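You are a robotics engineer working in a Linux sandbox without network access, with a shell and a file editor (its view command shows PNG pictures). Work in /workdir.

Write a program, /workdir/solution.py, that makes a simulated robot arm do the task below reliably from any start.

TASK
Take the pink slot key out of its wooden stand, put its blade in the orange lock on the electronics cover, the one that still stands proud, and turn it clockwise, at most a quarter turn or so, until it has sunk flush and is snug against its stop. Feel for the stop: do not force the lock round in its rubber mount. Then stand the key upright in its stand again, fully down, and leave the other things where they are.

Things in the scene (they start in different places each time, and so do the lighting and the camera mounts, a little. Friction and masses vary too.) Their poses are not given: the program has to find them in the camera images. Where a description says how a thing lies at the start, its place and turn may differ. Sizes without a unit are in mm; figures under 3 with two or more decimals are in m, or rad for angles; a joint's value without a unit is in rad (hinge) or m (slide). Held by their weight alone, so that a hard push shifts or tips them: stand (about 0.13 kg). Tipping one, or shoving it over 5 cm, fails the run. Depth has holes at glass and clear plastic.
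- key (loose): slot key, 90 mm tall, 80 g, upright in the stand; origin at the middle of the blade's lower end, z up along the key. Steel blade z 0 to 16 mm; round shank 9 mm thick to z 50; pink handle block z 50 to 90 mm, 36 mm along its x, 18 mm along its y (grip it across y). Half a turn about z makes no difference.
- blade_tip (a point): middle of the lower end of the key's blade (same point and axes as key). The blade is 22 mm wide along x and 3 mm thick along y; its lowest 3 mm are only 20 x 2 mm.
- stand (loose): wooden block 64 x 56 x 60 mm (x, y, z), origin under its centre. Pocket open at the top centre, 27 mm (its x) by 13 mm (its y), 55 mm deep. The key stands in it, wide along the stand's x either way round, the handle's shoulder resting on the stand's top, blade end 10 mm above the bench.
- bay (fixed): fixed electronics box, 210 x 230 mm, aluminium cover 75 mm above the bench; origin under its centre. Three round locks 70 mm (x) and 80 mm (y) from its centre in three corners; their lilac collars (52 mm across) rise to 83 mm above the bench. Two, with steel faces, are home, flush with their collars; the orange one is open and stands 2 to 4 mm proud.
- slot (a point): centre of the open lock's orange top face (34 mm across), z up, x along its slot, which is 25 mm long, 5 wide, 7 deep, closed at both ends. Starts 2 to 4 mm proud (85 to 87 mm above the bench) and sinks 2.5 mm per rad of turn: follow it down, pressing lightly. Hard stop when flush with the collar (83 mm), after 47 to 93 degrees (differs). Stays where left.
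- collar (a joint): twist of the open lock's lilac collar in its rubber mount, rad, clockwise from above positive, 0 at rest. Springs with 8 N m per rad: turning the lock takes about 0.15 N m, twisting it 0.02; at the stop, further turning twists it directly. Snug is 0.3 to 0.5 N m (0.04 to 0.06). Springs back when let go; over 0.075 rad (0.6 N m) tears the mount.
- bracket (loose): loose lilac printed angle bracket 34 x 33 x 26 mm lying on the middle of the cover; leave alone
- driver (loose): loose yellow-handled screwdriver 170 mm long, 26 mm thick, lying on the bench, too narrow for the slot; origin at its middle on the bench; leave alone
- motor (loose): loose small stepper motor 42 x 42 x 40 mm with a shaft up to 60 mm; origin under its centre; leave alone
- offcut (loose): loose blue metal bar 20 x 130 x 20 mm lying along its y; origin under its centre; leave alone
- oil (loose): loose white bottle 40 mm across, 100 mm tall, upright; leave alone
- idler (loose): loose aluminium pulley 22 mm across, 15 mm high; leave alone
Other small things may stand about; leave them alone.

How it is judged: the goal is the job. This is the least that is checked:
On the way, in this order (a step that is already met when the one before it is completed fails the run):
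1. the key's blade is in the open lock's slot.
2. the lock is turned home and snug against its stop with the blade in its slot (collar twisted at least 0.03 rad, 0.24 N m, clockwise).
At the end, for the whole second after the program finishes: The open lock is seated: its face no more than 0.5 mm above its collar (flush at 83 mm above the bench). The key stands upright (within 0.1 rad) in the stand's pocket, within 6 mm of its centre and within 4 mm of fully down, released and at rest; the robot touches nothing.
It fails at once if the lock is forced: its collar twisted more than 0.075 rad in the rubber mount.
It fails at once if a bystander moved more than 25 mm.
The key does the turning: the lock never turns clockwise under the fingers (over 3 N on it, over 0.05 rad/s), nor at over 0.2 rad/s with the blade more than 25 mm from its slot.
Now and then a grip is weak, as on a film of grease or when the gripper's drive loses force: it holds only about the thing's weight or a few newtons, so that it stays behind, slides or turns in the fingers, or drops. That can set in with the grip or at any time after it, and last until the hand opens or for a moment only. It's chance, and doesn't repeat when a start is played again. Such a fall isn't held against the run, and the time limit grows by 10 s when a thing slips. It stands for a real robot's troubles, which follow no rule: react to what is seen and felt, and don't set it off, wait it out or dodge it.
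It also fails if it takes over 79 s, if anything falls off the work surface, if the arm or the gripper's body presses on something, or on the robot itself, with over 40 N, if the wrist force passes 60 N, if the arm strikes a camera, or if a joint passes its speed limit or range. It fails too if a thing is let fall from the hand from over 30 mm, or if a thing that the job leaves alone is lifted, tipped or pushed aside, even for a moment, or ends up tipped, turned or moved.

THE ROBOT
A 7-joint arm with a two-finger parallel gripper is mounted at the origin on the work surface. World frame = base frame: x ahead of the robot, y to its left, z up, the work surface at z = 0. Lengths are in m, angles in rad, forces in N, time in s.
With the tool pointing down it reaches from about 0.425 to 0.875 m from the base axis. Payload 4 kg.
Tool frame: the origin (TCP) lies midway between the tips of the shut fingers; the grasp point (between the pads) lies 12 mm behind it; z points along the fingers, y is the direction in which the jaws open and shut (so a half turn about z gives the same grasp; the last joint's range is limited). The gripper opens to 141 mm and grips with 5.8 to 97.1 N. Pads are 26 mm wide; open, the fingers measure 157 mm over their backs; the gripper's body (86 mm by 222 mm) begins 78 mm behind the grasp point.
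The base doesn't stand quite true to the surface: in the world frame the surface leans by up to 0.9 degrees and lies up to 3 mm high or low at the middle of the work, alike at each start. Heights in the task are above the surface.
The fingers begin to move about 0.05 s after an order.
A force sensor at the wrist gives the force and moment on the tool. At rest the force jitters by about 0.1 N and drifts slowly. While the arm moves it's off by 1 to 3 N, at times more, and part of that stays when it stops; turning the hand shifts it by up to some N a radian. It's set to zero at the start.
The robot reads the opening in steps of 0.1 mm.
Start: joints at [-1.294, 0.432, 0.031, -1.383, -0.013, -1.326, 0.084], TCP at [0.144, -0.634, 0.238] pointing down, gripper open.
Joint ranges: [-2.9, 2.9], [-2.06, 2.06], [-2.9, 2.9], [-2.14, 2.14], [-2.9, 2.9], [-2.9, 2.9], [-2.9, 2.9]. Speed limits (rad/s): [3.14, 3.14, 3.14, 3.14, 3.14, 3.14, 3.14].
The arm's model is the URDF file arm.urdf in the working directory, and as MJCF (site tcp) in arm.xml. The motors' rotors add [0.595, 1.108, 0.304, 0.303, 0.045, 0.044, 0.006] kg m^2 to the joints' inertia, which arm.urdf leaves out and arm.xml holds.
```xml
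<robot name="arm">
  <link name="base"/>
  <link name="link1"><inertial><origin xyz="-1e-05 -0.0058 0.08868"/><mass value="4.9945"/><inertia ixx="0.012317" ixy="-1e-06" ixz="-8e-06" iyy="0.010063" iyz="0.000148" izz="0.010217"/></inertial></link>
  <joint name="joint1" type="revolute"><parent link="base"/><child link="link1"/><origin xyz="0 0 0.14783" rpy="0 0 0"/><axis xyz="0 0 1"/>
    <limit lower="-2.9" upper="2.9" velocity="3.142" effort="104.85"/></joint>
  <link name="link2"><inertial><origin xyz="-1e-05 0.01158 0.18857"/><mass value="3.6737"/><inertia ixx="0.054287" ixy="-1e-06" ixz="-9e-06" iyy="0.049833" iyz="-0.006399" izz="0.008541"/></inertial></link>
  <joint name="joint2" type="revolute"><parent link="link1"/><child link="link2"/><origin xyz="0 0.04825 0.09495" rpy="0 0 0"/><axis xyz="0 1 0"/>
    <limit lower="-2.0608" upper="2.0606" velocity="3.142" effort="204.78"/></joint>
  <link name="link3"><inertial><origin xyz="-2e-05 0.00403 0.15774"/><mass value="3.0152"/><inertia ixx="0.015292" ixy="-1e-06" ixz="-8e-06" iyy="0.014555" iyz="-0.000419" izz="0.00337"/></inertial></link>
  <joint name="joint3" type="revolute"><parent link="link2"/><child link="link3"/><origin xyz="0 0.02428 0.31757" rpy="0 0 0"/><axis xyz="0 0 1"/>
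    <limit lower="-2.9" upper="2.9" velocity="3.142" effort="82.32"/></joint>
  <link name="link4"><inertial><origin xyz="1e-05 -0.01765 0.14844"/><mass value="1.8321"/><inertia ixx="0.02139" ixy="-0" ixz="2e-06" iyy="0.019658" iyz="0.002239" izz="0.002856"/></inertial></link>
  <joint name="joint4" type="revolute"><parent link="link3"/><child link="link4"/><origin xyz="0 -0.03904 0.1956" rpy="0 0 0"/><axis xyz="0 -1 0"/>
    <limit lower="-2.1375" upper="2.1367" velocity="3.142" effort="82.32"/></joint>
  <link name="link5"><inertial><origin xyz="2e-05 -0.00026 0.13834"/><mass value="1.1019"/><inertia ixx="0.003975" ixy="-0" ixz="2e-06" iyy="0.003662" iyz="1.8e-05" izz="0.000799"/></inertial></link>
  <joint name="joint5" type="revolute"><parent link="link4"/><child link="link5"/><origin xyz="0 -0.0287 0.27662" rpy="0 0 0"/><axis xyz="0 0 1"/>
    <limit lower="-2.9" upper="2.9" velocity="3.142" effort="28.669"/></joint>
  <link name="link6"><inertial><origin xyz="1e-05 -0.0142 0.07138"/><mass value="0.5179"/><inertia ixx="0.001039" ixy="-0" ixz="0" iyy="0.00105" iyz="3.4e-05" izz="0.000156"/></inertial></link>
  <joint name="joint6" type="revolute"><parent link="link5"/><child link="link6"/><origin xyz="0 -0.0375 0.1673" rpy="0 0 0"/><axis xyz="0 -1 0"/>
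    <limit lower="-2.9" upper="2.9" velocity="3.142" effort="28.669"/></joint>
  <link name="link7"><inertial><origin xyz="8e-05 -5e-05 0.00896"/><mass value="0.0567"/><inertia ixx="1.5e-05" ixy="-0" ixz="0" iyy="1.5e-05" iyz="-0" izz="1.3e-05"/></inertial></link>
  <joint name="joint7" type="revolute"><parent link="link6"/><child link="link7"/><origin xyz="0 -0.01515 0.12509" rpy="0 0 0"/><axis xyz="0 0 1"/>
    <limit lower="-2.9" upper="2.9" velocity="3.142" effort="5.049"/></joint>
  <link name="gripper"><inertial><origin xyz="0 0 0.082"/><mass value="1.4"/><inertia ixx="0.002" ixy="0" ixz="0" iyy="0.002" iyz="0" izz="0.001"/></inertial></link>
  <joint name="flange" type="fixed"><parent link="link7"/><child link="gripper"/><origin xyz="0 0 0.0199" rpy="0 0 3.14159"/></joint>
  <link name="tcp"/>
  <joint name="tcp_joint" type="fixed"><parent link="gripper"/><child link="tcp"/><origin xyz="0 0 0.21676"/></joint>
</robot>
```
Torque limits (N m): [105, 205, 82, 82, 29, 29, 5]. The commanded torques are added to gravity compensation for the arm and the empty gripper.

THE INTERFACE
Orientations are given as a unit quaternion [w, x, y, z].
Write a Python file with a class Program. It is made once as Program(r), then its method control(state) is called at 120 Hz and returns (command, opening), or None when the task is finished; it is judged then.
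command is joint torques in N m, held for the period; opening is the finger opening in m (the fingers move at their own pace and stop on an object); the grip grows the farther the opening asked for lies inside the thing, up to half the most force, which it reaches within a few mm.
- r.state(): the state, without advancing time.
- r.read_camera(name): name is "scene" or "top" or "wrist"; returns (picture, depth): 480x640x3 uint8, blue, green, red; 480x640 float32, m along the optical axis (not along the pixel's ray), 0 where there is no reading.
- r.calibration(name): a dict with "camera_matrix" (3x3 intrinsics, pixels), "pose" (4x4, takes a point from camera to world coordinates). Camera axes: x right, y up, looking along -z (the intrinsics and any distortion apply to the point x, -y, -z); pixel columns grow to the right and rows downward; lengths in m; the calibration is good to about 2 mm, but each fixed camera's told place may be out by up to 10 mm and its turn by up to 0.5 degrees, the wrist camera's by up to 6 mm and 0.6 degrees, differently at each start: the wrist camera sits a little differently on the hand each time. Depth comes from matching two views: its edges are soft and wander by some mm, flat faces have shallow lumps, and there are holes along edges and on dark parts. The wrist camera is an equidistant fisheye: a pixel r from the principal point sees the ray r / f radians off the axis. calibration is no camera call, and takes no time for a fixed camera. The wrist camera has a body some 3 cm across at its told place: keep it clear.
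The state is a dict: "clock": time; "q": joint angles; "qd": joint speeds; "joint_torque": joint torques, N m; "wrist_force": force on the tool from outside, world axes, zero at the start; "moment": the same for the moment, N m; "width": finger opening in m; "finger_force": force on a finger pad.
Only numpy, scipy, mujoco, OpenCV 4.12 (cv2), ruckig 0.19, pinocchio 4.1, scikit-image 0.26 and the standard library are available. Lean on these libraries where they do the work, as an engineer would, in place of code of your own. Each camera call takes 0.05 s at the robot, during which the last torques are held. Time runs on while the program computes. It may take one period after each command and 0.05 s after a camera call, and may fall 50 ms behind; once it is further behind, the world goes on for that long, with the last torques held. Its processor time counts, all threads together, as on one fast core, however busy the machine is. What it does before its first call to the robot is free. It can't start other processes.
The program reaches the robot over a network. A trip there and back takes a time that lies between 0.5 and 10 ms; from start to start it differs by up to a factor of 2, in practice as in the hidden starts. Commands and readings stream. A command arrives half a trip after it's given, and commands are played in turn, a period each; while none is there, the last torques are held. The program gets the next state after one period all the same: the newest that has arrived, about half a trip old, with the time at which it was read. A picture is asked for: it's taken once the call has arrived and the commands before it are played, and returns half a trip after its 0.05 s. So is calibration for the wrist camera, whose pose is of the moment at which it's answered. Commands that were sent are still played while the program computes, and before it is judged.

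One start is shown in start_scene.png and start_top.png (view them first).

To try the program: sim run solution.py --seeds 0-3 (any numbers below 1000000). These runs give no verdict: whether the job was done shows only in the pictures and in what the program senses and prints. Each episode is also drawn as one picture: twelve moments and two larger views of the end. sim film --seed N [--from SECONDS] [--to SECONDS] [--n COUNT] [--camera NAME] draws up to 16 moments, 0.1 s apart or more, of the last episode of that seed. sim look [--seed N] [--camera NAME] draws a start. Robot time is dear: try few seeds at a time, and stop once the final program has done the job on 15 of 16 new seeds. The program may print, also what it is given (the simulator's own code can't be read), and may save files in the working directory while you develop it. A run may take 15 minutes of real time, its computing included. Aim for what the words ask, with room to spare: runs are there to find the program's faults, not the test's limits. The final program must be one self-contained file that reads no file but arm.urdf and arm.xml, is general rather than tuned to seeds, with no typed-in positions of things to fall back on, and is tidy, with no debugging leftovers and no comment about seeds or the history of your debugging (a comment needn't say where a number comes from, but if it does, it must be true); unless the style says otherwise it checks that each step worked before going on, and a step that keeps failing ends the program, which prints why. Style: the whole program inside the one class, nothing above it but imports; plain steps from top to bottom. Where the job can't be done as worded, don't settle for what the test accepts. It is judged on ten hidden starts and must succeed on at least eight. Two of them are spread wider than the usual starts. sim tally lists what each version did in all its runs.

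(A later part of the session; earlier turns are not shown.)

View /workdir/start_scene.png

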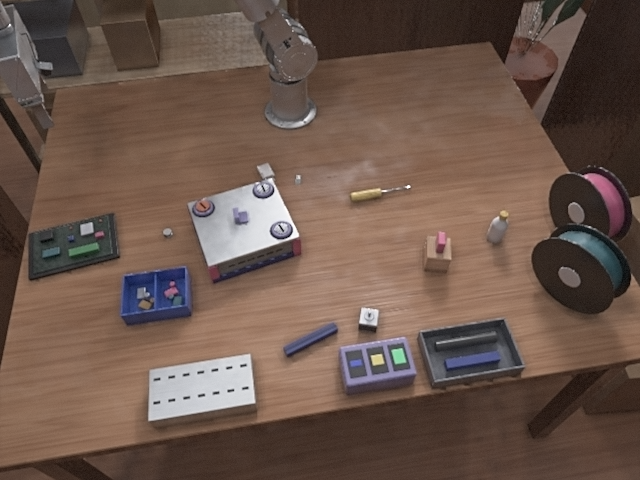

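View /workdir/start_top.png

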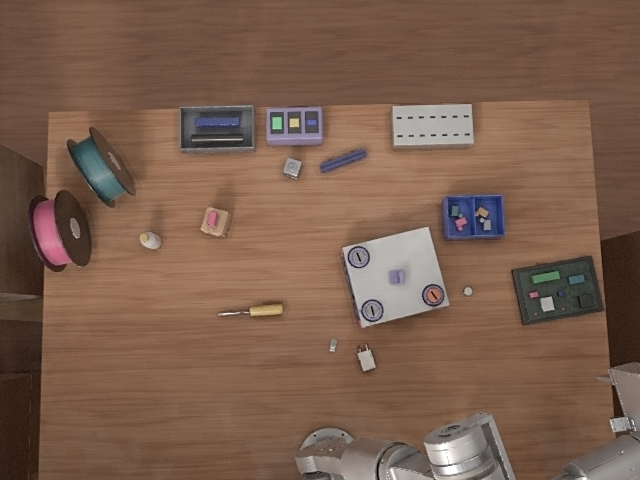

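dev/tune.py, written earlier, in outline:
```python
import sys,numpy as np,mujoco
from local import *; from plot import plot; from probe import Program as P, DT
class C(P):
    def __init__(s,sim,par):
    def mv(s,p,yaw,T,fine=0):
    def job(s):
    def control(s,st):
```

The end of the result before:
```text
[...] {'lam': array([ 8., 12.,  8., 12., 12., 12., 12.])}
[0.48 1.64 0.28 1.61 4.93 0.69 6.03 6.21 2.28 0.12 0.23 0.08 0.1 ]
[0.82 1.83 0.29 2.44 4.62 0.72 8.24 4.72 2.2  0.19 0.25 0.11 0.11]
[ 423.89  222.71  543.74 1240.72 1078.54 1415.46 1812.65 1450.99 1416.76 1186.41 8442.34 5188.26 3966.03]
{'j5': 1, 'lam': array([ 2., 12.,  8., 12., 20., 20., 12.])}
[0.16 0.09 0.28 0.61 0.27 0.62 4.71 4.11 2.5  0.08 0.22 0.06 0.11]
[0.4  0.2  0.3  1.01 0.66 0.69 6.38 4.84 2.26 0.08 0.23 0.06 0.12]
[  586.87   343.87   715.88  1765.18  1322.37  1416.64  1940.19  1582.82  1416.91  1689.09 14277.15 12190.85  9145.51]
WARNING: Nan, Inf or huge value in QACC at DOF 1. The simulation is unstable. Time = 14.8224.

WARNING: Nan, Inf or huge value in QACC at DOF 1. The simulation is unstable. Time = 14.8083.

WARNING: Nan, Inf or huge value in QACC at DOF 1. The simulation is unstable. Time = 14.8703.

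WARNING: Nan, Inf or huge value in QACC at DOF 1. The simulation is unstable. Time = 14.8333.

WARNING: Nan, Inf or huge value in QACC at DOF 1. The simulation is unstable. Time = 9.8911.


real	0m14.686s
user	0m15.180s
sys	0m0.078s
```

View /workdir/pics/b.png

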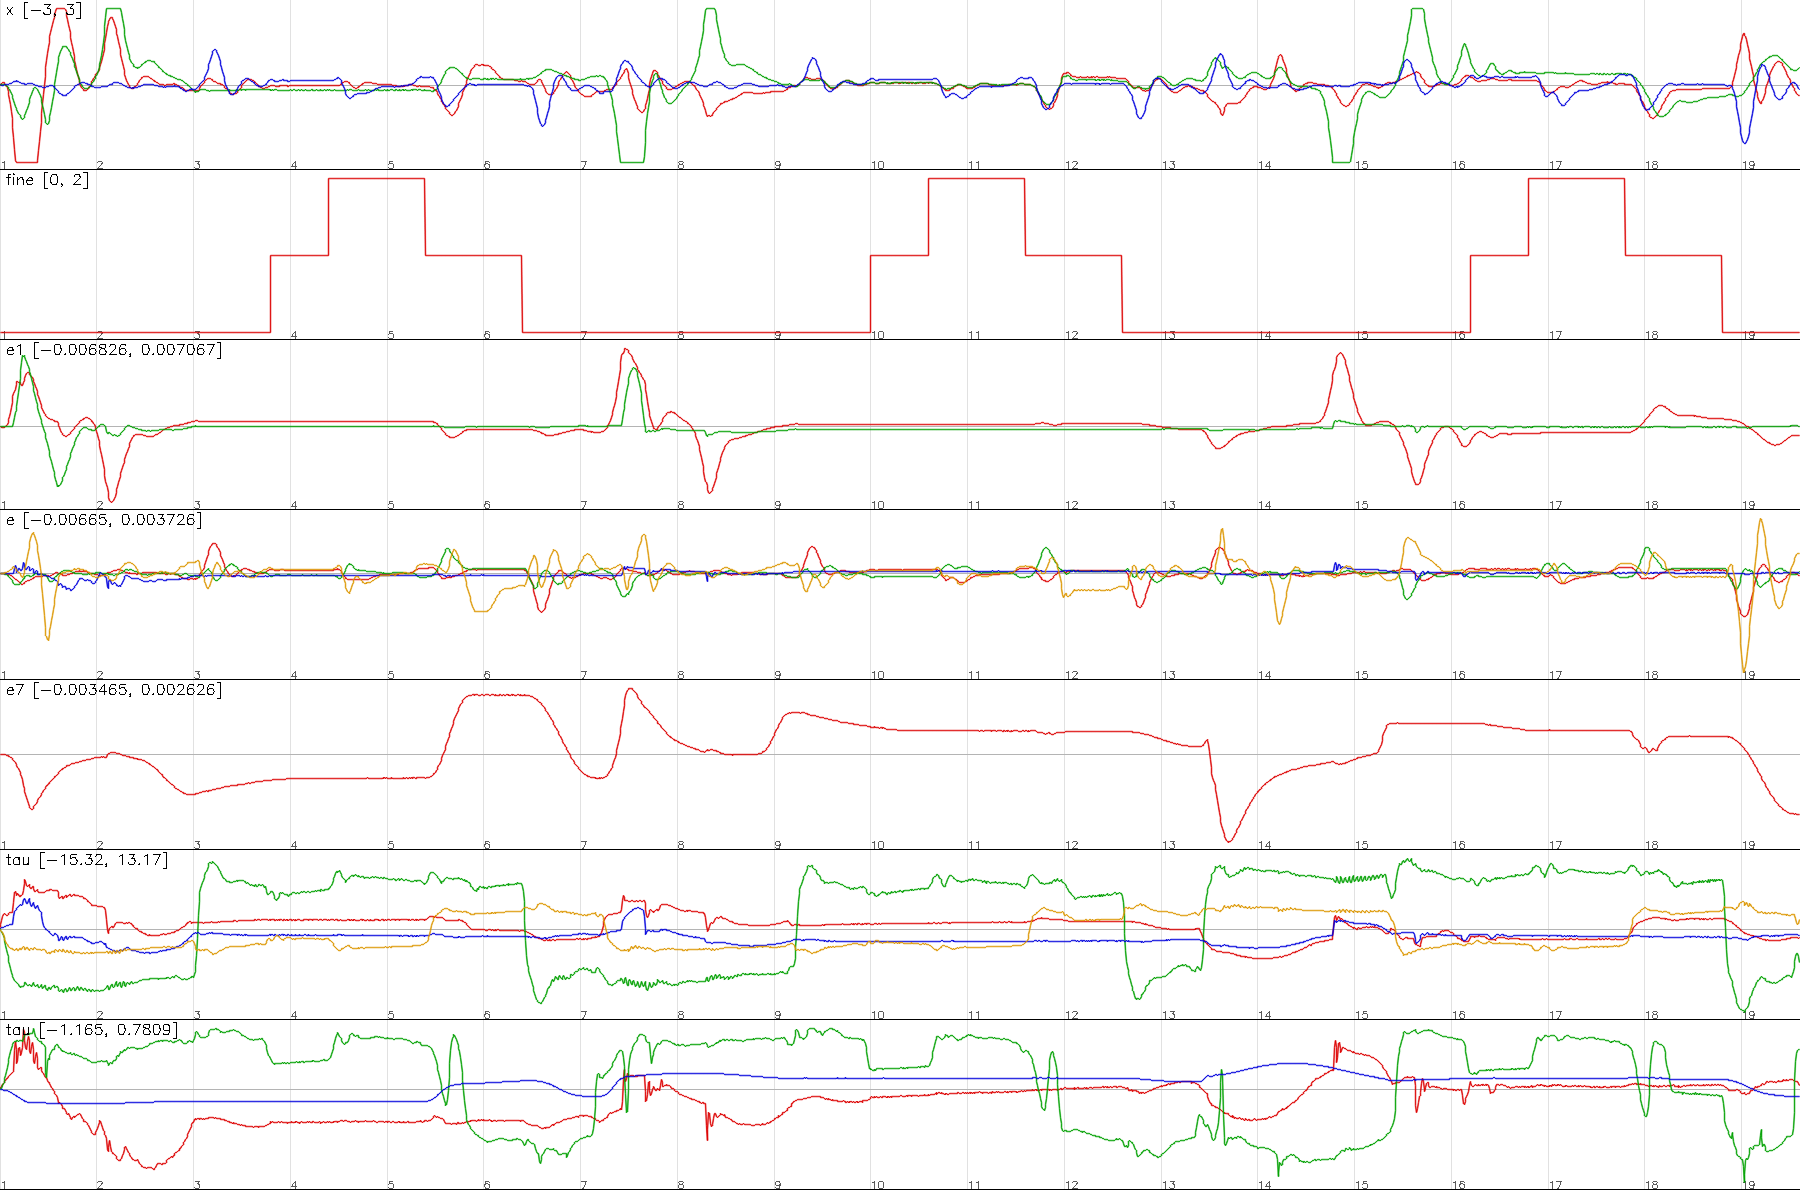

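```bash
cd /workdir; cat > dev/tune2.py <<'E'
import os; os.environ['OMP_NUM_THREADS']='1'; os.environ['OPENBLAS_NUM_THREADS']='1'
import numpy as np, io, contextlib
from tune import *
from multiprocessing import Pool
np.set_printoptions(precision=3,suppress=True,linewidth=170)
x0=np.log([2,10,6,10,15,15, 25,45,14,14,1.6,1.6, 10,.85,.004,.008,.8])
def par(x):
    y=np.exp(x); kd=np.r_[y[6:12],.2]
    return dict(lam=np.r_[y[:6],12],kd=kd,ki=kd*y[12],fc=min(y[13],.95),v0=np.r_[[y[14]]*4,[y[15]]*2,.02],j5=min(y[16],1))
cases=[(1,(0,.008),1),(1,(0,0),1.1),(2,(.005,-.004),.9),(2,(.002,.001),1)]
def f(x):
    R=np.array([run(par(x),*c) for c in cases])
    return np.log(np.mean(R[:,:3].sum(1)+.4*R[:,3:6].sum(1)+.03*R[:,6:9].sum(1)+1.5*R[:,9:].sum(1))),R
if __name__=='__main__':
    rng=np.random.default_rng(0); mu=x0; sg=np.full(len(mu),.3)
    with Pool(4) as p:
        for it in range(14):
            X=mu+sg*rng.normal(size=(28,len(mu))); X[0]=mu; out=p.map(f,X); c=np.array([o[0] for o in out]); k=np.argsort(c)[:7]
            mu=X[k].mean(0); sg=.8*sg+.2*X[k].std(0); print(it,np.exp(c[0]),np.exp(c.min()),np.exp(mu),flush=True)
    print(f(mu)[1])
E
time python dev/tune2.py 2>&1 | grep -v -e WARN -e '^$'; rm -f MUJOCO_LOG.TXT
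```

```text
0 4.7621723440166015 3.2977140614777616 [ 1.836  9.163  5.221 10.692 15.075 11.688 22.704 44.677 13.34  13.406  1.545  1.911  7.868  0.986  0.003  0.009  0.831]
1 3.5035459525283605 3.3762620893332436 [ 1.812  7.474  6.156 12.11  16.397 11.39  25.948 47.555 14.429 12.97   1.588  1.594  6.973  1.116  0.003  0.01   0.982]
2 3.5336044809016043 3.2753462991494535 [ 1.668  6.881  6.401 11.328 18.314  9.974 23.196 42.372 14.158 15.539  1.683  1.672  7.686  1.233  0.003  0.011  0.951]
3 3.632652356002525 2.864420888121326 [ 1.564  7.289  6.267 12.13  16.986 11.712 22.298 38.941 12.499 15.517  1.847  1.688  5.996  1.437  0.003  0.01   0.996]
4 3.323464137768159 2.5197622244056594 [ 1.662  7.062  6.582 13.996 17.63  13.392 22.477 35.319 11.343 15.862  1.759  1.906  5.165  1.531  0.003  0.009  1.172]
5 2.867868788380023 2.277495690185649 [ 1.574  7.498  5.836 12.049 17.446 15.295 21.903 36.962 10.59  16.593  1.793  2.018  4.074  1.588  0.002  0.01   1.112]
6 2.4094486471067036 1.9066802568965966 [ 1.729  8.1    6.368 10.913 21.342 14.856 21.539 38.845 10.978 16.86   1.924  1.931  3.782  1.499  0.002  0.009  1.139]
7 2.163522817522831 1.8547256945427697 [ 1.808  7.626  5.954 10.402 22.907 17.776 19.719 38.742 10.684 17.766  2.055  1.857  3.525  1.3    0.001  0.008  1.116]
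8 2.0126500344918017 1.8958957995559385 [ 1.813  8.175  5.444 10.401 25.199 15.787 16.228 37.96  11.973 18.293  2.203  1.907  3.206  1.335  0.001  0.007  1.169]
9 1.9086225512506272 1.8290912719058003 [ 1.695  8.705  4.95  11.654 28.456 16.542 17.802 40.981 12.222 18.557  2.235  1.988  3.274  1.428  0.001  0.006  1.34 ]
10 1.8256943936948395 1.756419169058743 [ 1.86   8.273  4.981 12.035 30.558 16.548 18.033 42.358 12.032 18.602  2.29   1.959  3.042  1.418  0.001  0.007  1.217]
11 1.7867053027055135 1.7304323717976196 [ 1.811  7.78   5.13  10.93  32.467 17.018 16.084 41.746 11.235 18.739  2.365  2.221  3.1    1.456  0.001  0.007  1.165]
12 1.7718516852448407 1.683829096345518 [ 2.053  8.076  5.213 11.624 31.822 19.635 17.307 39.822 11.603 20.17   2.415  2.214  3.028  1.651  0.001  0.007  1.204]
13 1.651504463578783 1.651504463578783 [ 2.045  8.39   5.213 11.287 31.863 19.858 17.934 40.73  11.942 19.148  2.556  2.312  3.314  1.742  0.001  0.006  1.234]
[[0.115 0.106 0.133 0.286 0.147 0.328 4.001 2.236 1.772 0.042 0.137 0.057 0.049]
 [0.121 0.115 0.106 0.397 0.278 0.238 6.624 3.11  5.044 0.045 0.129 0.072 0.061]
 [0.112 0.11  0.223 0.256 0.198 0.51  4.816 2.507 2.555 0.052 0.21  0.116 0.143]
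 [0.11  0.146 0.161 0.433 0.441 0.387 5.306 2.542 1.933 0.052 0.13  0.065 0.069]]

real	6m52.343s
user	23m46.736s
sys	0m0.508s
```

```bash
cd /workdir; cat > solution.py <<'E'
import cv2
import mujoco
import numpy as np
from scipy import ndimage
from scipy.optimize import least_squares
from scipy.spatial.transform import Rotation


class Program:
    """Turn the open lock home with the slot key, then stand the key in its stand.

    Poses are 4x4 matrices in the bench frame (z = 0 on the bench), lengths in m.
    Steps are generators: each yield lets one control period pass. A step that
    goes wrong raises RuntimeError with the reason.
    """

    DT = 1 / 120

    # Things
    HANDLE_CENTRE = np.array([0, 0, 0.070])
    HANDLE_HALF = np.array([0.018, 0.009, 0.020])
    SLOT_DEPTH = 0.007
    SINK_PER_RAD = 0.0025
    STAND_TOP = 0.060
    KEY_SEAT = 0.010

    # Handling
    GRIP_HEIGHT = 0.060     # fingertips above the blade's end
    CARRY_HEIGHT = 0.125    # blade's end above the bench
    TOUCH_FORCE = 4.0
    PRESS_FORCE = 3.0
    STOP_TORQUE = 0.29
    SNUG_TORQUE = 0.39

    # Joint friction and the scale of the speed readings, fitted to logged moves
    DRY_FRICTION = np.array([1.9, 5.5, 2.2, 2.5, 0.5, 0.63, 0.148])
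    LOAD_FRICTION = np.array([0, 0.123, 0.085, 0.06, 0.09, 0.1, 0])
    VISCOUS_FRICTION = np.array([2.0, 3.0, 1.2, 1.2, 0.6, 0.58, 0.415])
    SPEED_SCALE = np.array([0.994, 0.989, 0.99, 0.988, 0.971, 0.967, 0.853])

    # Servo
    POSITION_GAIN = np.array([2, 8, 5, 11, 28, 18, 12])
    SPEED_GAIN = np.array([18, 40, 12, 18, 2.2, 2.0, 0.2])
    BREAKAWAY_SPEED = np.array([1.5, 1.5, 1.5, 1.5, 7, 7, 20]) * 1e-3
    TORQUE_LIMIT = np.array([100, 150, 60, 60, 25, 25, 4])

    def __init__(self, r):
        self.model = mujoco.MjModel.from_xml_path("arm.xml")
        self.data = mujoco.MjData(self.model)
        self.r = r
        self.state = r.state()
        self.base = np.eye(4)
        self.q_ref = self.state["q"].copy()
        self.v_ref = np.zeros(7)
        self.q_last = self.q_ref.copy()
        self.integral = np.zeros(7)
        self.resting = False
        self.opening = 0.10
        self.force = np.zeros(3)
        self.moment = np.zeros(3)
        self.grip = None            # the key's pose in the tool frame, while held
        self.snug = False
        self.steps = self.job()

    def control(self, state):
        self.state = state
        self.force += 0.35 * (state["wrist_force"] - self.force)
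        self.moment += 0.6 * (state["moment"] - self.moment)
        try:
            next(self.steps)
        except StopIteration:
            return None
        except RuntimeError as reason:
            self.say(f"giving up: {reason}")
            return None
        return self.servo(), self.opening

    def say(self, text):
        print(f"{self.state['clock']:5.1f} s  {text}")

    # ------------------------------------------------------------------ the job

    def job(self):
        key, lock = yield from self.find_key_and_lock()
        yield from self.survey_lock(lock)
        yield from self.take_key(key)
        yield from self.insert_blade()
        yield from self.turn_lock()
        yield from self.pull_out(0.012)
        yield from self.inspect_lock()
        yield from self.stand_key()
        self.say("done")

    def find_key_and_lock(self):
        """Rough places of the handle and the open lock, from the top camera."""
        picture, points = yield from self.look_from_above()
        height = points[..., 2]
        keys = self.blobs(self.pink(picture), points)
        keys = [b for b in keys if 0.075 < b[1][2] < 0.115 and b[2] < 0.07]
        locks = self.blobs(self.orange(picture) & (height > 0.068), points)
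        locks = [b for b in locks if b[1][2] < 0.10 and 0.02 < b[2] < 0.06]
        if not keys or not locks:
            raise RuntimeError("the top camera does not show both the key and the open lock")
        return keys[0][1], locks[0][1]

    def survey_lock(self, lock):
        """Look at the slot from several sides; solve for it, the camera mount and the bench."""
        told = self.r.calibration("wrist")
        self.mount = np.linalg.inv(self.hand()) @ told["pose"]
        self.rays = self.pixel_rays(told["camera_matrix"], fisheye=True)
        yield
        bearing = np.arctan2(lock[1], lock[0])
        sightings = []
        for turn, distance, lean in ((-1.3, 0.12, 0), (0, 0.06, -0.25), (1.3, 0.06, 0)):
            view = self.pose(lock, bearing + turn) @ self.pose(tilt=(0, lean))
            yield from self.travel(view @ self.from_above(distance))
            picture, points, camera = yield from self.look()
            slot, _ = self.measure_slot(picture, points, camera, lock)
            lock = slot[:3, 3]
            normal, offset = self.fit_bench(points)
            bench = lock - normal * (lock @ normal - offset)
            seen = np.array([[*lock, 1], [*bench, 1], [*normal, 0], slot[:, 0]]).T
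            sightings.append((self.hand(), np.linalg.inv(camera) @ seen))

        def placed(x):
            mount = self.nudged(self.mount, x)
            return np.array([(hand @ mount @ seen)[:3].T for hand, seen in sightings])

        def misfit(x):
            off = placed(x) - placed(x).mean(0)
            return np.r_[off[:, 0].ravel() / 2e-4, off[:, 2].ravel() / 2e-3,
                         x[:3] / 3e-3, x[3:] / 5e-3]

        x = least_squares(misfit, np.zeros(6), x_scale=1e-3).x
        found = placed(x)
        spread = np.abs(found[:, 0] - found[:, 0].mean(0)).max()
        if spread > 0.0015:
            raise RuntimeError(f"the views of the slot disagree by {spread * 1e3:.1f} mm")
        centre, bench, normal, _ = found.mean(0)
        self.mount = self.nudged(self.mount, x)
        self.base[:3, :3] = Rotation.align_vectors([[0, 0, 1]], [normal])[0].as_matrix()
        self.base[2, 3] = -self.base[2, :3] @ bench
        along = self.base[:3, :3] @ found[-1, 3]
        self.slot = self.pose((self.base @ [*centre, 1])[:3], np.arctan2(along[1], along[0]))
        self.say(f"slot {self.slot[2, 3] * 1e3:.1f} mm high, views agree to {spread * 1e3:.2f} mm")

    def take_key(self, handle):
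        """Grip the key where it stands and draw it out of the stand."""
        self.opening = 0.075
        key = self.pose([*handle[:2], self.KEY_SEAT], np.arctan2(handle[1], handle[0]))
        yield from self.travel(key @ self.from_above(0.15))
        key = yield from self.find_standing_key(key)
        self.opening = 0.045
        yield from self.travel(key @ self.from_above(0.115))
        key = self.fit_key((yield from self.look()), key, tilt_play=0.002)[0]
        self.stand = key.copy()
        yield from self.grasp(key)
        yield from self.pull_out(0.012)

    def find_standing_key(self, rough):
        view = yield from self.look()
        points = view[1][self.handle_mask(view, rough, 0.055)]
        top = points[points[:, 2] > np.nanpercentile(points[:, 2], 70) - 0.003]
        along = np.linalg.svd(top[:, :2] - top[:, :2].mean(0), full_matrices=False)[2][0]
        guess = self.pose(top.mean(0) - [0, 0, 0.09], np.arctan2(along[1], along[0]))
        return self.within_reach(self.fit_key(view, guess, tilt_play=0.002)[0], 0)

    def grasp(self, key):
        """Lower the open fingers round the handle and close them."""
        goal = key @ self.from_above(self.GRIP_HEIGHT)
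        if (yield from self.slide(goal, 0.08, guard=10)):
            raise RuntimeError("the fingers met something on the way down to the key")
        yield from self.settle(0.0006)
        yield from self.close_fingers(0.018)
        grip = np.linalg.inv(self.hand()) @ key
        self.grip = self.centred(grip)
        self.seen_grip = self.grip
        self.seen_grip = yield from self.measure_grip()

    def close_fingers(self, width):
        self.opening = 0.0
        still = 0
        for _ in range(240):
            before = self.state["width"]
            yield
            squeezing = self.state["finger_force"] > 1 or self.state["width"] < 0.002
            still = still + 1 if squeezing and abs(self.state["width"] - before) < 5e-5 else 0
            if still > 15:
                break
        if abs(self.state["width"] - width) > 0.003:
            raise RuntimeError(f"the fingers shut to {self.state['width'] * 1e3:.1f} mm")

    def measure_grip(self):
        view = yield from self.look()
        key, _ = self.fit_key(view, self.hand() @ self.seen_grip)
        return np.linalg.inv(self.hand()) @ key

    def pull_out(self, height):
        """Raise the key a little, see that it came along, then lift it clear."""
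        yield from self.slide(self.raised(self.hand_ref(), height), 0.04)
        yield from self.measure_grip()
        yield from self.slide(self.raised(self.hand_ref(), self.CARRY_HEIGHT - self.key()[2, 3]), 0.15)

    def insert_blade(self):
        slot = self.within_reach(self.slot, -0.8)
        yield from self.travel(self.holding(self.raised(slot, self.CARRY_HEIGHT - slot[2, 3])))
        yield from self.slide(self.holding(self.raised(slot, 0.005)), 0.08)
        yield from self.measure_grip()
        for x, y in ((0, 0), (0, 1), (0, -1), (1.8, 0), (-1.8, 0), (0, 2.2), (0, -2.2)):
            aim = slot @ self.pose([x * 1e-3, y * 1e-3, 0])
            yield from self.slide(self.holding(self.raised(aim, 0.003)), 0.03)
            yield from self.settle(0.0003)
            touched = yield from self.feel_down(0.003 + self.SLOT_DEPTH + 0.003, 0.012)
            depth = slot[2, 3] - self.key()[2, 3]
            self.say(f"blade {depth * 1e3:.1f} mm deep")
            if touched and depth > self.SLOT_DEPTH - 0.002:
                return
            yield from self.slide(self.raised(self.hand_ref(), depth + 0.003), 0.03)
        raise RuntimeError("the blade does not go into the slot")

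    def turn_lock(self):
        """Turn to the stop, ease off to zero the torque reading there, then snug it."""
        start = self.key()
        yield from self.twist(0.5, 1.95, self.STOP_TORQUE)
        yield from self.twist(-0.4, 0.08)
        yield from self.wait(0.25)
        self.zero_moment = self.moment.copy()
        yield from self.twist(0.12, 1.0, self.SNUG_TORQUE)
        yield from self.wait(0.3)
        torque = self.torque()
        self.say(f"snug at {torque:.2f} N m")
        yield from self.twist(-0.4, 0.14)
        self.snug = True

    def twist(self, speed, most, torque=None):
        """Turn the key clockwise about its axis, following the lock down with a light press."""
        start = self.hand_ref() @ self.grip
        angle = rate = drop = 0.0
        while abs(angle) < most:
            rate += np.clip(speed - rate, -3 * self.DT, 3 * self.DT)
            angle += rate * self.DT
            pressed = self.force[2] - self.zero_force[2]
            drop += np.clip(0.0008 * (self.PRESS_FORCE - pressed), -0.005, 0.003) * self.DT
            if speed > 0.3:
                drop += self.SINK_PER_RAD * rate * self.DT
            self.aim(self.holding(start @ self.pose([0, 0, -drop], -angle)))
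            yield
            if torque and self.torque() > torque:
                return angle
        if torque:
            raise RuntimeError("the lock met no stop")

    def inspect_lock(self):
        yield from self.slide(self.hand_ref() @ self.pose([-0.045, 0, 0]), 0.12)
        picture, points, camera = yield from self.look()
        slot, proud = self.measure_slot(picture, points, camera, self.slot[:3, 3])
        self.say(f"lock stands {proud * 1e3:.1f} mm proud")

    def stand_key(self):
        seat = self.stand
        over = self.raised(seat, self.CARRY_HEIGHT - seat[2, 3])
        yield from self.travel(self.holding(over @ self.pose([-0.05, 0, 0])))
        yield from self.measure_grip()
        yield from self.slide(self.holding(over @ self.pose([0, 0, -0.01])), 0.12)
        yield from self.slide(self.holding(self.raised(seat, 0.056)), 0.1)
        yield from self.settle(0.0005)
        yield from self.feel_down(0.050, 0.035)
        touched = yield from self.feel_down(0.010, 0.012)
        self.say(f"key {(self.key()[2, 3] - seat[2, 3]) * 1e3:.1f} mm from its seat")
        self.opening = 0.045
        yield from self.wait(0.4)
        self.grip = None
        yield from self.slide(self.raised(self.hand_ref(), 0.07), 0.12)
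        key = self.fit_key((yield from self.look()), seat)[0]

    # ------------------------------------------------------------------ seeing

    def pixel_rays(self, matrix, fisheye=False):
        """Each pixel's ray in camera axes, scaled to unit depth."""
        row, column = np.mgrid[:480, :640]
        x, y = (column - matrix[0, 2]) / matrix[0, 0], (matrix[1, 2] - row) / matrix[1, 1]
        angle = np.hypot(x, y) + 1e-9
        scale = np.tan(angle) / angle if fisheye else 1
        return np.stack([x * scale, y * scale, -np.ones_like(x)], -1).astype(np.float32)

    def cloud(self, rays, depth, camera):
        depth = np.where(depth > 0, depth, np.nan)
        return cv2.transform(rays * depth[..., None], camera[:3])

    def rest(self):
        """Come to a standstill and leave the arm on its friction, ready for a camera call."""
        still = 0
        for _ in range(120):
            before = self.hand()
            yield
            still = still + 1 if np.abs(self.hand() - before).max() < 5e-5 else 0
            if still > 5:
                break
        self.resting = True
        yield from self.wait(2 * self.DT)
        self.resting = False

    def look(self):
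        """A wrist picture, its points and the camera's pose."""
        yield from self.rest()
        picture, depth = self.r.read_camera("wrist")
        camera = self.hand() @ self.mount
        return picture, self.cloud(self.rays, depth, camera), camera

    def look_from_above(self):
        """The top picture and its points, with z as the height above the bench."""
        yield from self.rest()
        picture, depth = self.r.read_camera("top")
        told = self.r.calibration("top")
        points = self.cloud(self.pixel_rays(told["camera_matrix"]), depth, self.base @ told["pose"])
        normal, offset = self.fit_bench(points)
        points[..., 2] = points @ normal - offset
        return picture, points

    def fit_bench(self, points):
        """The bench as a plane: normal and offset."""
        points = points[::6, ::6].reshape(-1, 3).astype(float)
        near = points[np.abs(points[:, 2]) < 0.04]
        for _ in range(6):
            middle = near.mean(0)
            normal = np.linalg.svd(near - middle, full_matrices=False)[2][2]
            off = np.abs((near - middle) @ normal)
            near = points[np.abs((points - middle) @ normal) < 3 * np.median(off)]
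        normal *= np.sign(normal[2])
        return normal, normal @ middle

    def pink(self, picture):
        blue, green, red = cv2.split(picture.astype(np.float32))
        return (red > 1.35 * green) & (red > 1.15 * blue) & (blue > 0.98 * green) & (red > 50)

    def orange(self, picture):
        blue, green, red = cv2.split(picture.astype(np.float32))
        return (red > 1.3 * green) & (blue < 0.95 * green) & (red > 60)

    def blobs(self, mask, points):
        """(pixel count, centre, length) of each patch in the mask, largest first."""
        labels, _ = ndimage.label(mask)
        found = []
        for index, box in enumerate(ndimage.find_objects(labels), 1):
            patch = points[box][labels[box] == index]
            patch = patch[np.isfinite(patch[:, 2])]
            if len(patch) >= 20:
                length = max(cv2.minAreaRect(patch[:, :2].copy())[1])
                found.append((len(patch), np.median(patch, 0).astype(float), length))
        return sorted(found, key=lambda blob: -blob[0])

    def largest(self, mask, name):
        count, labels, stats, _ = cv2.connectedComponentsWithStats(mask.astype(np.uint8))
        if count < 2 or stats[1:, cv2.CC_STAT_AREA].max() < 60:
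            raise RuntimeError(f"the wrist camera does not show the {name}")
        return labels == 1 + stats[1:, cv2.CC_STAT_AREA].argmax()

    def grown(self, mask, pixels):
        change = cv2.dilate if pixels > 0 else cv2.erode
        return change(mask.astype(np.uint8), None, iterations=abs(pixels)) > 0

    def on_plane(self, mask, camera, height):
        """Where the masked pixels' rays meet a level plane."""
        rays = self.rays[mask] @ camera[:3, :3].T
        return camera[:3, 3] + rays * ((height - camera[2, 3]) / rays[:, 2:])

    def measure_slot(self, picture, points, camera, near):
        """The slot's pose, and how far the lock's face stands above its collar."""
        off = np.abs(points - near.astype(np.float32))
        close = (np.hypot(off[..., 0], off[..., 1]) < 0.05) & (off[..., 2] < 0.02)
        face = self.largest(self.orange(picture) & close, "orange lock")
        height = np.nanmedian(points[self.grown(face, -2), 2])
        disc = np.zeros(face.shape, np.uint8)
        cv2.fillConvexPoly(disc, cv2.convexHull(cv2.findNonZero(face.astype(np.uint8))), 1)
        red = picture[..., 2] / np.median(picture[face, 2])
        gap = self.grown(self.largest(self.grown(disc, -3) & (red < 0.55), "slot"), 2)
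        darkness = np.clip(0.85 - red[gap], 0, 0.45)
        spots = self.on_plane(gap, camera, height)
        centre = np.average(spots, 0, darkness)
        spread, axes = np.linalg.eigh(np.cov(spots[:, :2].T, aweights=darkness))
        if abs(np.sqrt(12 * spread[1]) - 0.025) > 0.004:
            raise RuntimeError("the slot is not seen whole")
        radius = np.hypot(points[..., 0] - centre[0], points[..., 1] - centre[1])
        collar = np.nanmedian(points[(radius > 0.0195) & (radius < 0.023) & close, 2])
        return self.pose(centre, np.arctan2(axes[1, 1], axes[0, 1])), height - collar

    def handle_mask(self, view, key, reach):
        picture, points, _ = view
        pink = self.pink(picture)
        centre = key[:3, :3] @ self.HANDLE_CENTRE + key[:3, 3]
        pink[pink] = ~(np.linalg.norm(points[pink] - centre, axis=1) > reach)
        return self.largest(pink, "key's handle")

    def fit_key(self, view, guess, tilt_play=0.1):
        """Fit the handle's box to the pink points and their outline: key pose and misfit."""
        _, points, camera = view
        mask = self.handle_mask(view, guess, 0.05)
        inner = points[self.grown(mask, -3)]
        inner = inner[np.isfinite(inner[:, 2])]
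        if len(inner) < 60:
            raise RuntimeError("too little of the key's handle is seen")
        inner = inner[::1 + len(inner) // 400].astype(float)
        contours, _ = cv2.findContours(mask.astype(np.uint8), cv2.RETR_EXTERNAL, cv2.CHAIN_APPROX_NONE)
        column, row = contours[0][:, 0].T
        outline = self.rays[row, column, :2].astype(float)
        corners = np.array(np.meshgrid([-1, 1], [-1, 1], [-1, 1])).reshape(3, 8).T * self.HANDLE_HALF
        start = guess @ self.pose(self.HANDLE_CENTRE)
        to_camera = np.linalg.inv(camera)
        distance = np.linalg.norm(inner.mean(0) - camera[:3, 3])

        def misfit(x):
            box = self.nudged(start, x)
            beyond = np.abs((inner - box[:3, 3]) @ box[:3, :3]) - self.HANDLE_HALF
            surface = np.linalg.norm(np.maximum(beyond, 0), axis=1) + np.minimum(beyond.max(1), 0)
            seen = (corners @ box[:3, :3].T + box[:3, 3]) @ to_camera[:3, :3].T + to_camera[:3, 3]
            seen = seen[:, :2] / -seen[:, 2:]
            hull = seen[cv2.convexHull(seen.astype(np.float32), returnPoints=False)[:, 0]]
            edge = np.roll(hull, -1, 0) - hull
            outward = edge[:, ::-1] * [1, -1] / np.linalg.norm(edge, axis=1)[:, None]
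            rim = (outline @ outward.T - (hull * outward).sum(1)).max(1) * distance + 0.0003
            return np.r_[surface, rim]

        def cost(x, scale):
            off = misfit(x) / scale
            return np.r_[np.sign(off) * np.sqrt(np.log1p(off ** 2)), x[3:5] / tilt_play]

        x = np.zeros(6)
        for scale in (0.003, 0.0006):
            x = least_squares(cost, x, args=(scale,), x_scale=[1e-3] * 3 + [0.03] * 3,
                              ftol=1e-4, max_nfev=20).x
        key = self.nudged(start, x) @ self.pose(-self.HANDLE_CENTRE)
        return key, np.minimum(np.abs(misfit(x)), 0.003).mean()

    # ------------------------------------------------------------------ poses

    def pose(self, place=(0, 0, 0), yaw=0, tilt=(0, 0)):
        pose = np.eye(4)
        pose[:3, :3] = cv2.Rodrigues(np.array([*tilt, yaw], float))[0]
        pose[:3, 3] = place
        return pose

    def nudged(self, pose, x):
        """The pose shifted by x[:3] and turned by the rotation vector x[3:], in its own axes."""
        return pose @ self.pose(x[:3], x[5], x[3:5])

    def raised(self, pose, height):
        return self.pose([0, 0, height]) @ pose

    def from_above(self, height):
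        """The tool pointing down a thing's z axis, from this far up it."""
        return self.pose([0, 0, height], tilt=(np.pi, 0))

    def centred(self, grip):
        """The grip as the flat pads force it: key midway between them and square to them."""
        lean = np.arctan2(-grip[0, 2], -grip[2, 2])
        handle = grip[:3, :3] @ self.HANDLE_CENTRE + grip[:3, 3]
        return self.pose(handle * [1, 0, 1], tilt=(0, lean)) @ self.from_above(0) @ self.pose(-self.HANDLE_CENTRE)

    def within_reach(self, pose, wrist):
        """The pose or its half turn, whichever brings the last joint nearer to `wrist`."""
        yaw = np.arctan2(pose[1, 3], pose[0, 3]) - wrist
        if pose[:2, 0] @ [np.cos(yaw), np.sin(yaw)] < 0:
            return pose @ self.pose(yaw=np.pi)
        return pose

    def hand(self):
        return self.kinematics(self.state["q"])[0]

    def hand_ref(self):
        return self.kinematics(self.q_ref)[0]

    def key(self):
        return self.hand() @ self.grip

    def holding(self, key):
        """The tool pose that puts the held key at this pose."""
        return key @ np.linalg.inv(self.grip)

    def torque(self):
        """The clockwise torque that the key puts on the lock."""
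        return (self.moment - self.zero_moment) @ self.base[:3, :3].T @ self.key()[:3, 2]

    # ------------------------------------------------------------------ moving

    def kinematics(self, q):
        """The tool's pose and Jacobian."""
        self.data.qpos[:] = q
        mujoco.mj_kinematics(self.model, self.data)
        mujoco.mj_comPos(self.model, self.data)
        jacobian = np.zeros((2, 3, 7))
        mujoco.mj_jacSite(self.model, self.data, jacobian[0], jacobian[1], 0)
        pose = np.eye(4)
        pose[:3, :3] = self.data.site_xmat[0].reshape(3, 3)
        pose[:3, 3] = self.data.site_xpos[0]
        return self.base @ pose, (self.base[:3, :3] @ jacobian).reshape(6, 7)

    def solve(self, goal, q):
        """Joint angles near q for a tool pose, with the third joint at zero; None if there are none."""
        for _ in range(60):
            pose, jacobian = self.kinematics(q)
            turn = Rotation.from_matrix(goal[:3, :3] @ pose[:3, :3].T).as_rotvec()
            error = np.r_[goal[:3, 3] - pose[:3, 3], turn, -q[2]]
            if np.abs(error).max() < 1e-7:
                q = (q + np.pi) % (2 * np.pi) - np.pi
                return q if np.all(np.abs(q) < self.model.jnt_range[:, 1] - 0.02) else None
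            step = np.linalg.lstsq(np.vstack([jacobian, np.eye(7)[2]]), error, rcond=1e-4)[0]
            q = q + step / max(1, np.abs(step).max() / 0.3)
        return None

    def aim(self, goal):
        q = self.solve(goal, self.q_ref)
        if q is None:
            raise RuntimeError("the arm cannot reach there")
        self.q_ref = q

    def wait(self, seconds):
        for _ in range(round(seconds / self.DT)):
            yield

    def ramp(self, seconds):
        """A minimum-jerk rise from 0 to 1, one value per period."""
        u = np.linspace(0, 1, round(seconds / self.DT) + 1)[1:]
        return u ** 3 * (10 - 15 * u + 6 * u ** 2)

    def travel(self, goal):
        """A free move, straight in joint space."""
        start = self.q_ref
        self.aim(goal)
        way = self.q_ref - start
        seconds = max(0.6, np.max(1.875 * np.abs(way) / [1.3, 1, 1, 1, 1.6, 1.6, 2.3]),
                      np.sqrt(np.max(5.8 * np.abs(way) / [2.2, 2, 2, 2, 5, 5, 9])))
        for share in self.ramp(seconds):
            self.q_ref = start + share * way
            yield

    def slide(self, goal, speed, guard=np.inf):
        """A straight move of the tool. True if it stopped early on a force over `guard`."""
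        start = self.hand_ref()
        way = np.linalg.inv(start) @ goal
        way = np.r_[way[:3, 3], Rotation.from_matrix(way[:3, :3]).as_rotvec()]
        seconds = 0.3 + max(np.linalg.norm(way[:3]) / speed, np.linalg.norm(way[3:]) / 0.8)
        zero = self.force[2]
        for share in self.ramp(seconds):
            self.aim(self.nudged(start, share * way))
            yield
            if self.force[2] - zero > guard:
                return True
        return False

    def settle(self, tolerance):
        """Wait until the blade's end stays where it is sent, then zero the force sensor."""
        tip = [0, 0, self.GRIP_HEIGHT, 1]
        good = 0
        for _ in range(150):
            yield
            error = ((self.hand() - self.hand_ref()) @ tip)[:2]
            good = good + 1 if np.linalg.norm(error) < tolerance else 0
            if good > 18:
                break
        self.zero_force, self.zero_moment = self.force.copy(), self.moment.copy()

    def feel_down(self, distance, speed):
        """Go straight down until something is touched (True) or the distance is used up."""
        start = self.hand_ref()
        gone = rate = 0.0
        while gone < distance:
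            rate = min(speed, rate + 0.15 * self.DT)
            gone += rate * self.DT
            self.aim(self.raised(start, -gone))
            yield
            if self.force[2] - self.zero_force[2] > self.TOUCH_FORCE:
                self.aim(self.raised(start, self.hand()[2, 3] - start[2, 3]))
                self.q_last = self.q_ref
                return True
        return False

    def servo(self):
        """Joint torques that follow q_ref, with inertia and friction fed forward."""
        q, speed = self.state["q"], self.state["qd"] / self.SPEED_SCALE
        v_ref = (self.q_ref - self.q_last) / self.DT
        a_ref = np.clip((v_ref - self.v_ref) / self.DT, -self.ACCELERATION, self.ACCELERATION)
        self.q_last, self.v_ref = self.q_ref, v_ref
        if self.resting:
            return np.zeros(7)
        error = self.q_ref - q
        # The first joint floats in its backlash; the fifth makes up for it at the blade's end.
        pose, jacobian = self.kinematics(q)
        lever = jacobian[:3] + np.cross(jacobian[3:].T, pose[:3, 2] * self.GRIP_HEIGHT).T
        share = lever[:, 0] @ lever[:, 4] / max(lever[:, 4] @ lever[:, 4], 0.05)
        error[4] += share * np.clip(error[0], -0.006, 0.006)
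        gravity = self.inverse_dynamics(q, 0, 0)
        friction = self.DRY_FRICTION + self.LOAD_FRICTION * np.abs(gravity)
        wanted = v_ref + self.POSITION_GAIN * error
        drive = self.SPEED_GAIN * (wanted - speed)
        self.integral = np.clip(self.integral + 3.3 * drive * self.DT, -friction / 2, friction / 2)
        torque = (self.inverse_dynamics(q, v_ref, a_ref) - gravity + drive + self.integral
                  + self.VISCOUS_FRICTION * wanted
                  + 0.92 * friction * np.tanh(wanted / self.BREAKAWAY_SPEED))
        return np.clip(torque, -self.TORQUE_LIMIT, self.TORQUE_LIMIT)

    def inverse_dynamics(self, q, speed, acceleration):
        self.data.qpos[:], self.data.qvel[:], self.data.qacc[:] = q, speed, acceleration
        mujoco.mj_inverse(self.model, self.data)
        return self.data.qfrc_inverse.copy()
E
sed -i 's/^    TORQUE_LIMIT = .*/&\n    ACCELERATION = np.array([2.5, 2.5, 2.5, 2.5, 6, 6, 10])/' solution.py
cat > dev/tail.py <<'E'


import pickle, time, traceback
Base = Program
class Program(Base):
    def __init__(s, r):
        s.L=[]; s.P=[]; s.id='%d'%(time.time_ns()//1000%10**10)
        class R:
            def state(_): return r.state()
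            def calibration(_,n): return r.calibration(n)
            def read_camera(_,n):
                o=r.read_camera(n); s.P.append(dict(n=n,im=o[0],dp=o[1],t=s.state['clock'],hand=s.hand(),mount=getattr(s,'mount',None),base=s.base.copy(),grip=s.grip,cal=r.calibration(n) if n!='wrist' else None)); return o
        super().__init__(R())
    def measure_grip(s,*a,**k):
        g=yield from super().measure_grip(*a,**k)
        d=np.linalg.inv(s.grip)@g
        s.say('  [grip] top %s tip %s rot %s w %.1f f %.0f'%((d@[0,0,.09,1]*1e3-[0,0,90,0])[:3].round(1),(d[:3,3]*1e3).round(1),np.degrees(Rotation.from_matrix(d[:3,:3]).as_rotvec()).round(1),s.state['width']*1e3,s.state['finger_force']))
        return g
    def control(s, st):
        try: o=super().control(st)
        except Exception: traceback.print_exc(); print(traceback.format_exc()); o=None
        if o is None:
            s.say('log '+s.id)
            pickle.dump(dict(L=s.L,P=s.P,rays=getattr(s,'rays',None),slot=getattr(s,'slot',None),stand=getattr(s,'stand',None),mount=getattr(s,'mount',None),base=s.base),open('/workdir/data/r_%s.pkl'%s.id,'wb'))
        else: s.L.append(dict(st,qr=s.q_ref.copy(),tau=o[0],hand=s.hand(),ref=s.hand_ref()))
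        return o
E
cat > dev/go.sh <<'E'
cd /workdir; cat solution.py dev/tail.py $2 > dev/run.py; sim run dev/run.py --seeds $1
E
bash dev/go.sh 0
```

```text
seed 0: ran (33.26 s, 0.17 s of it while the program computed)
  peaks (forces smoothed over 0.04 s; joint_speed as a share of its limit): {'wrist_N': 5.28, 'joint_speed': 0.74}
  printed:
      5.7 s  slot 84.7 mm high, views agree to 0.29 mm
     10.1 s    [grip] top [ 4.6 -0.1 -0.2] tip [ 4.4 -0.3 -0.2] rot [-0.1  0.2  2.1] w 17.8 f 49
     10.9 s    [grip] top [ 4.5 -0.1 -0.3] tip [ 4.7  0.2 -0.3] rot [ 0.2 -0.1  1.6] w 17.8 f 49
     14.1 s    [grip] top [-1.   0.4 -0.3] tip [-4.1 -2.8 -0.2] rot [-2.1  1.9 -3.1] w 17.8 f 49
     16.0 s  blade 7.2 mm deep
     20.7 s  snug at 0.39 N m
     22.4 s    [grip] top [ 3.7 -0.3 -0.4] tip [ 3.  -2.1 -0.3] rot [-1.2  0.5  1. ] w 17.8 f 49
     24.3 s  lock stands 0.1 mm proud
     26.1 s    [grip] top [ 4.7 -0.2 -0.3] tip [ 3.8 -1.  -0.3] rot [-0.5  0.6 -0.1] w 17.8 f 49
     30.3 s  key -0.1 mm from its seat
     31.7 s  done
     31.7 s  log 4670743147
seed 0 drawn, picture: /workdir/pics/film_8_0.png
1 run
```

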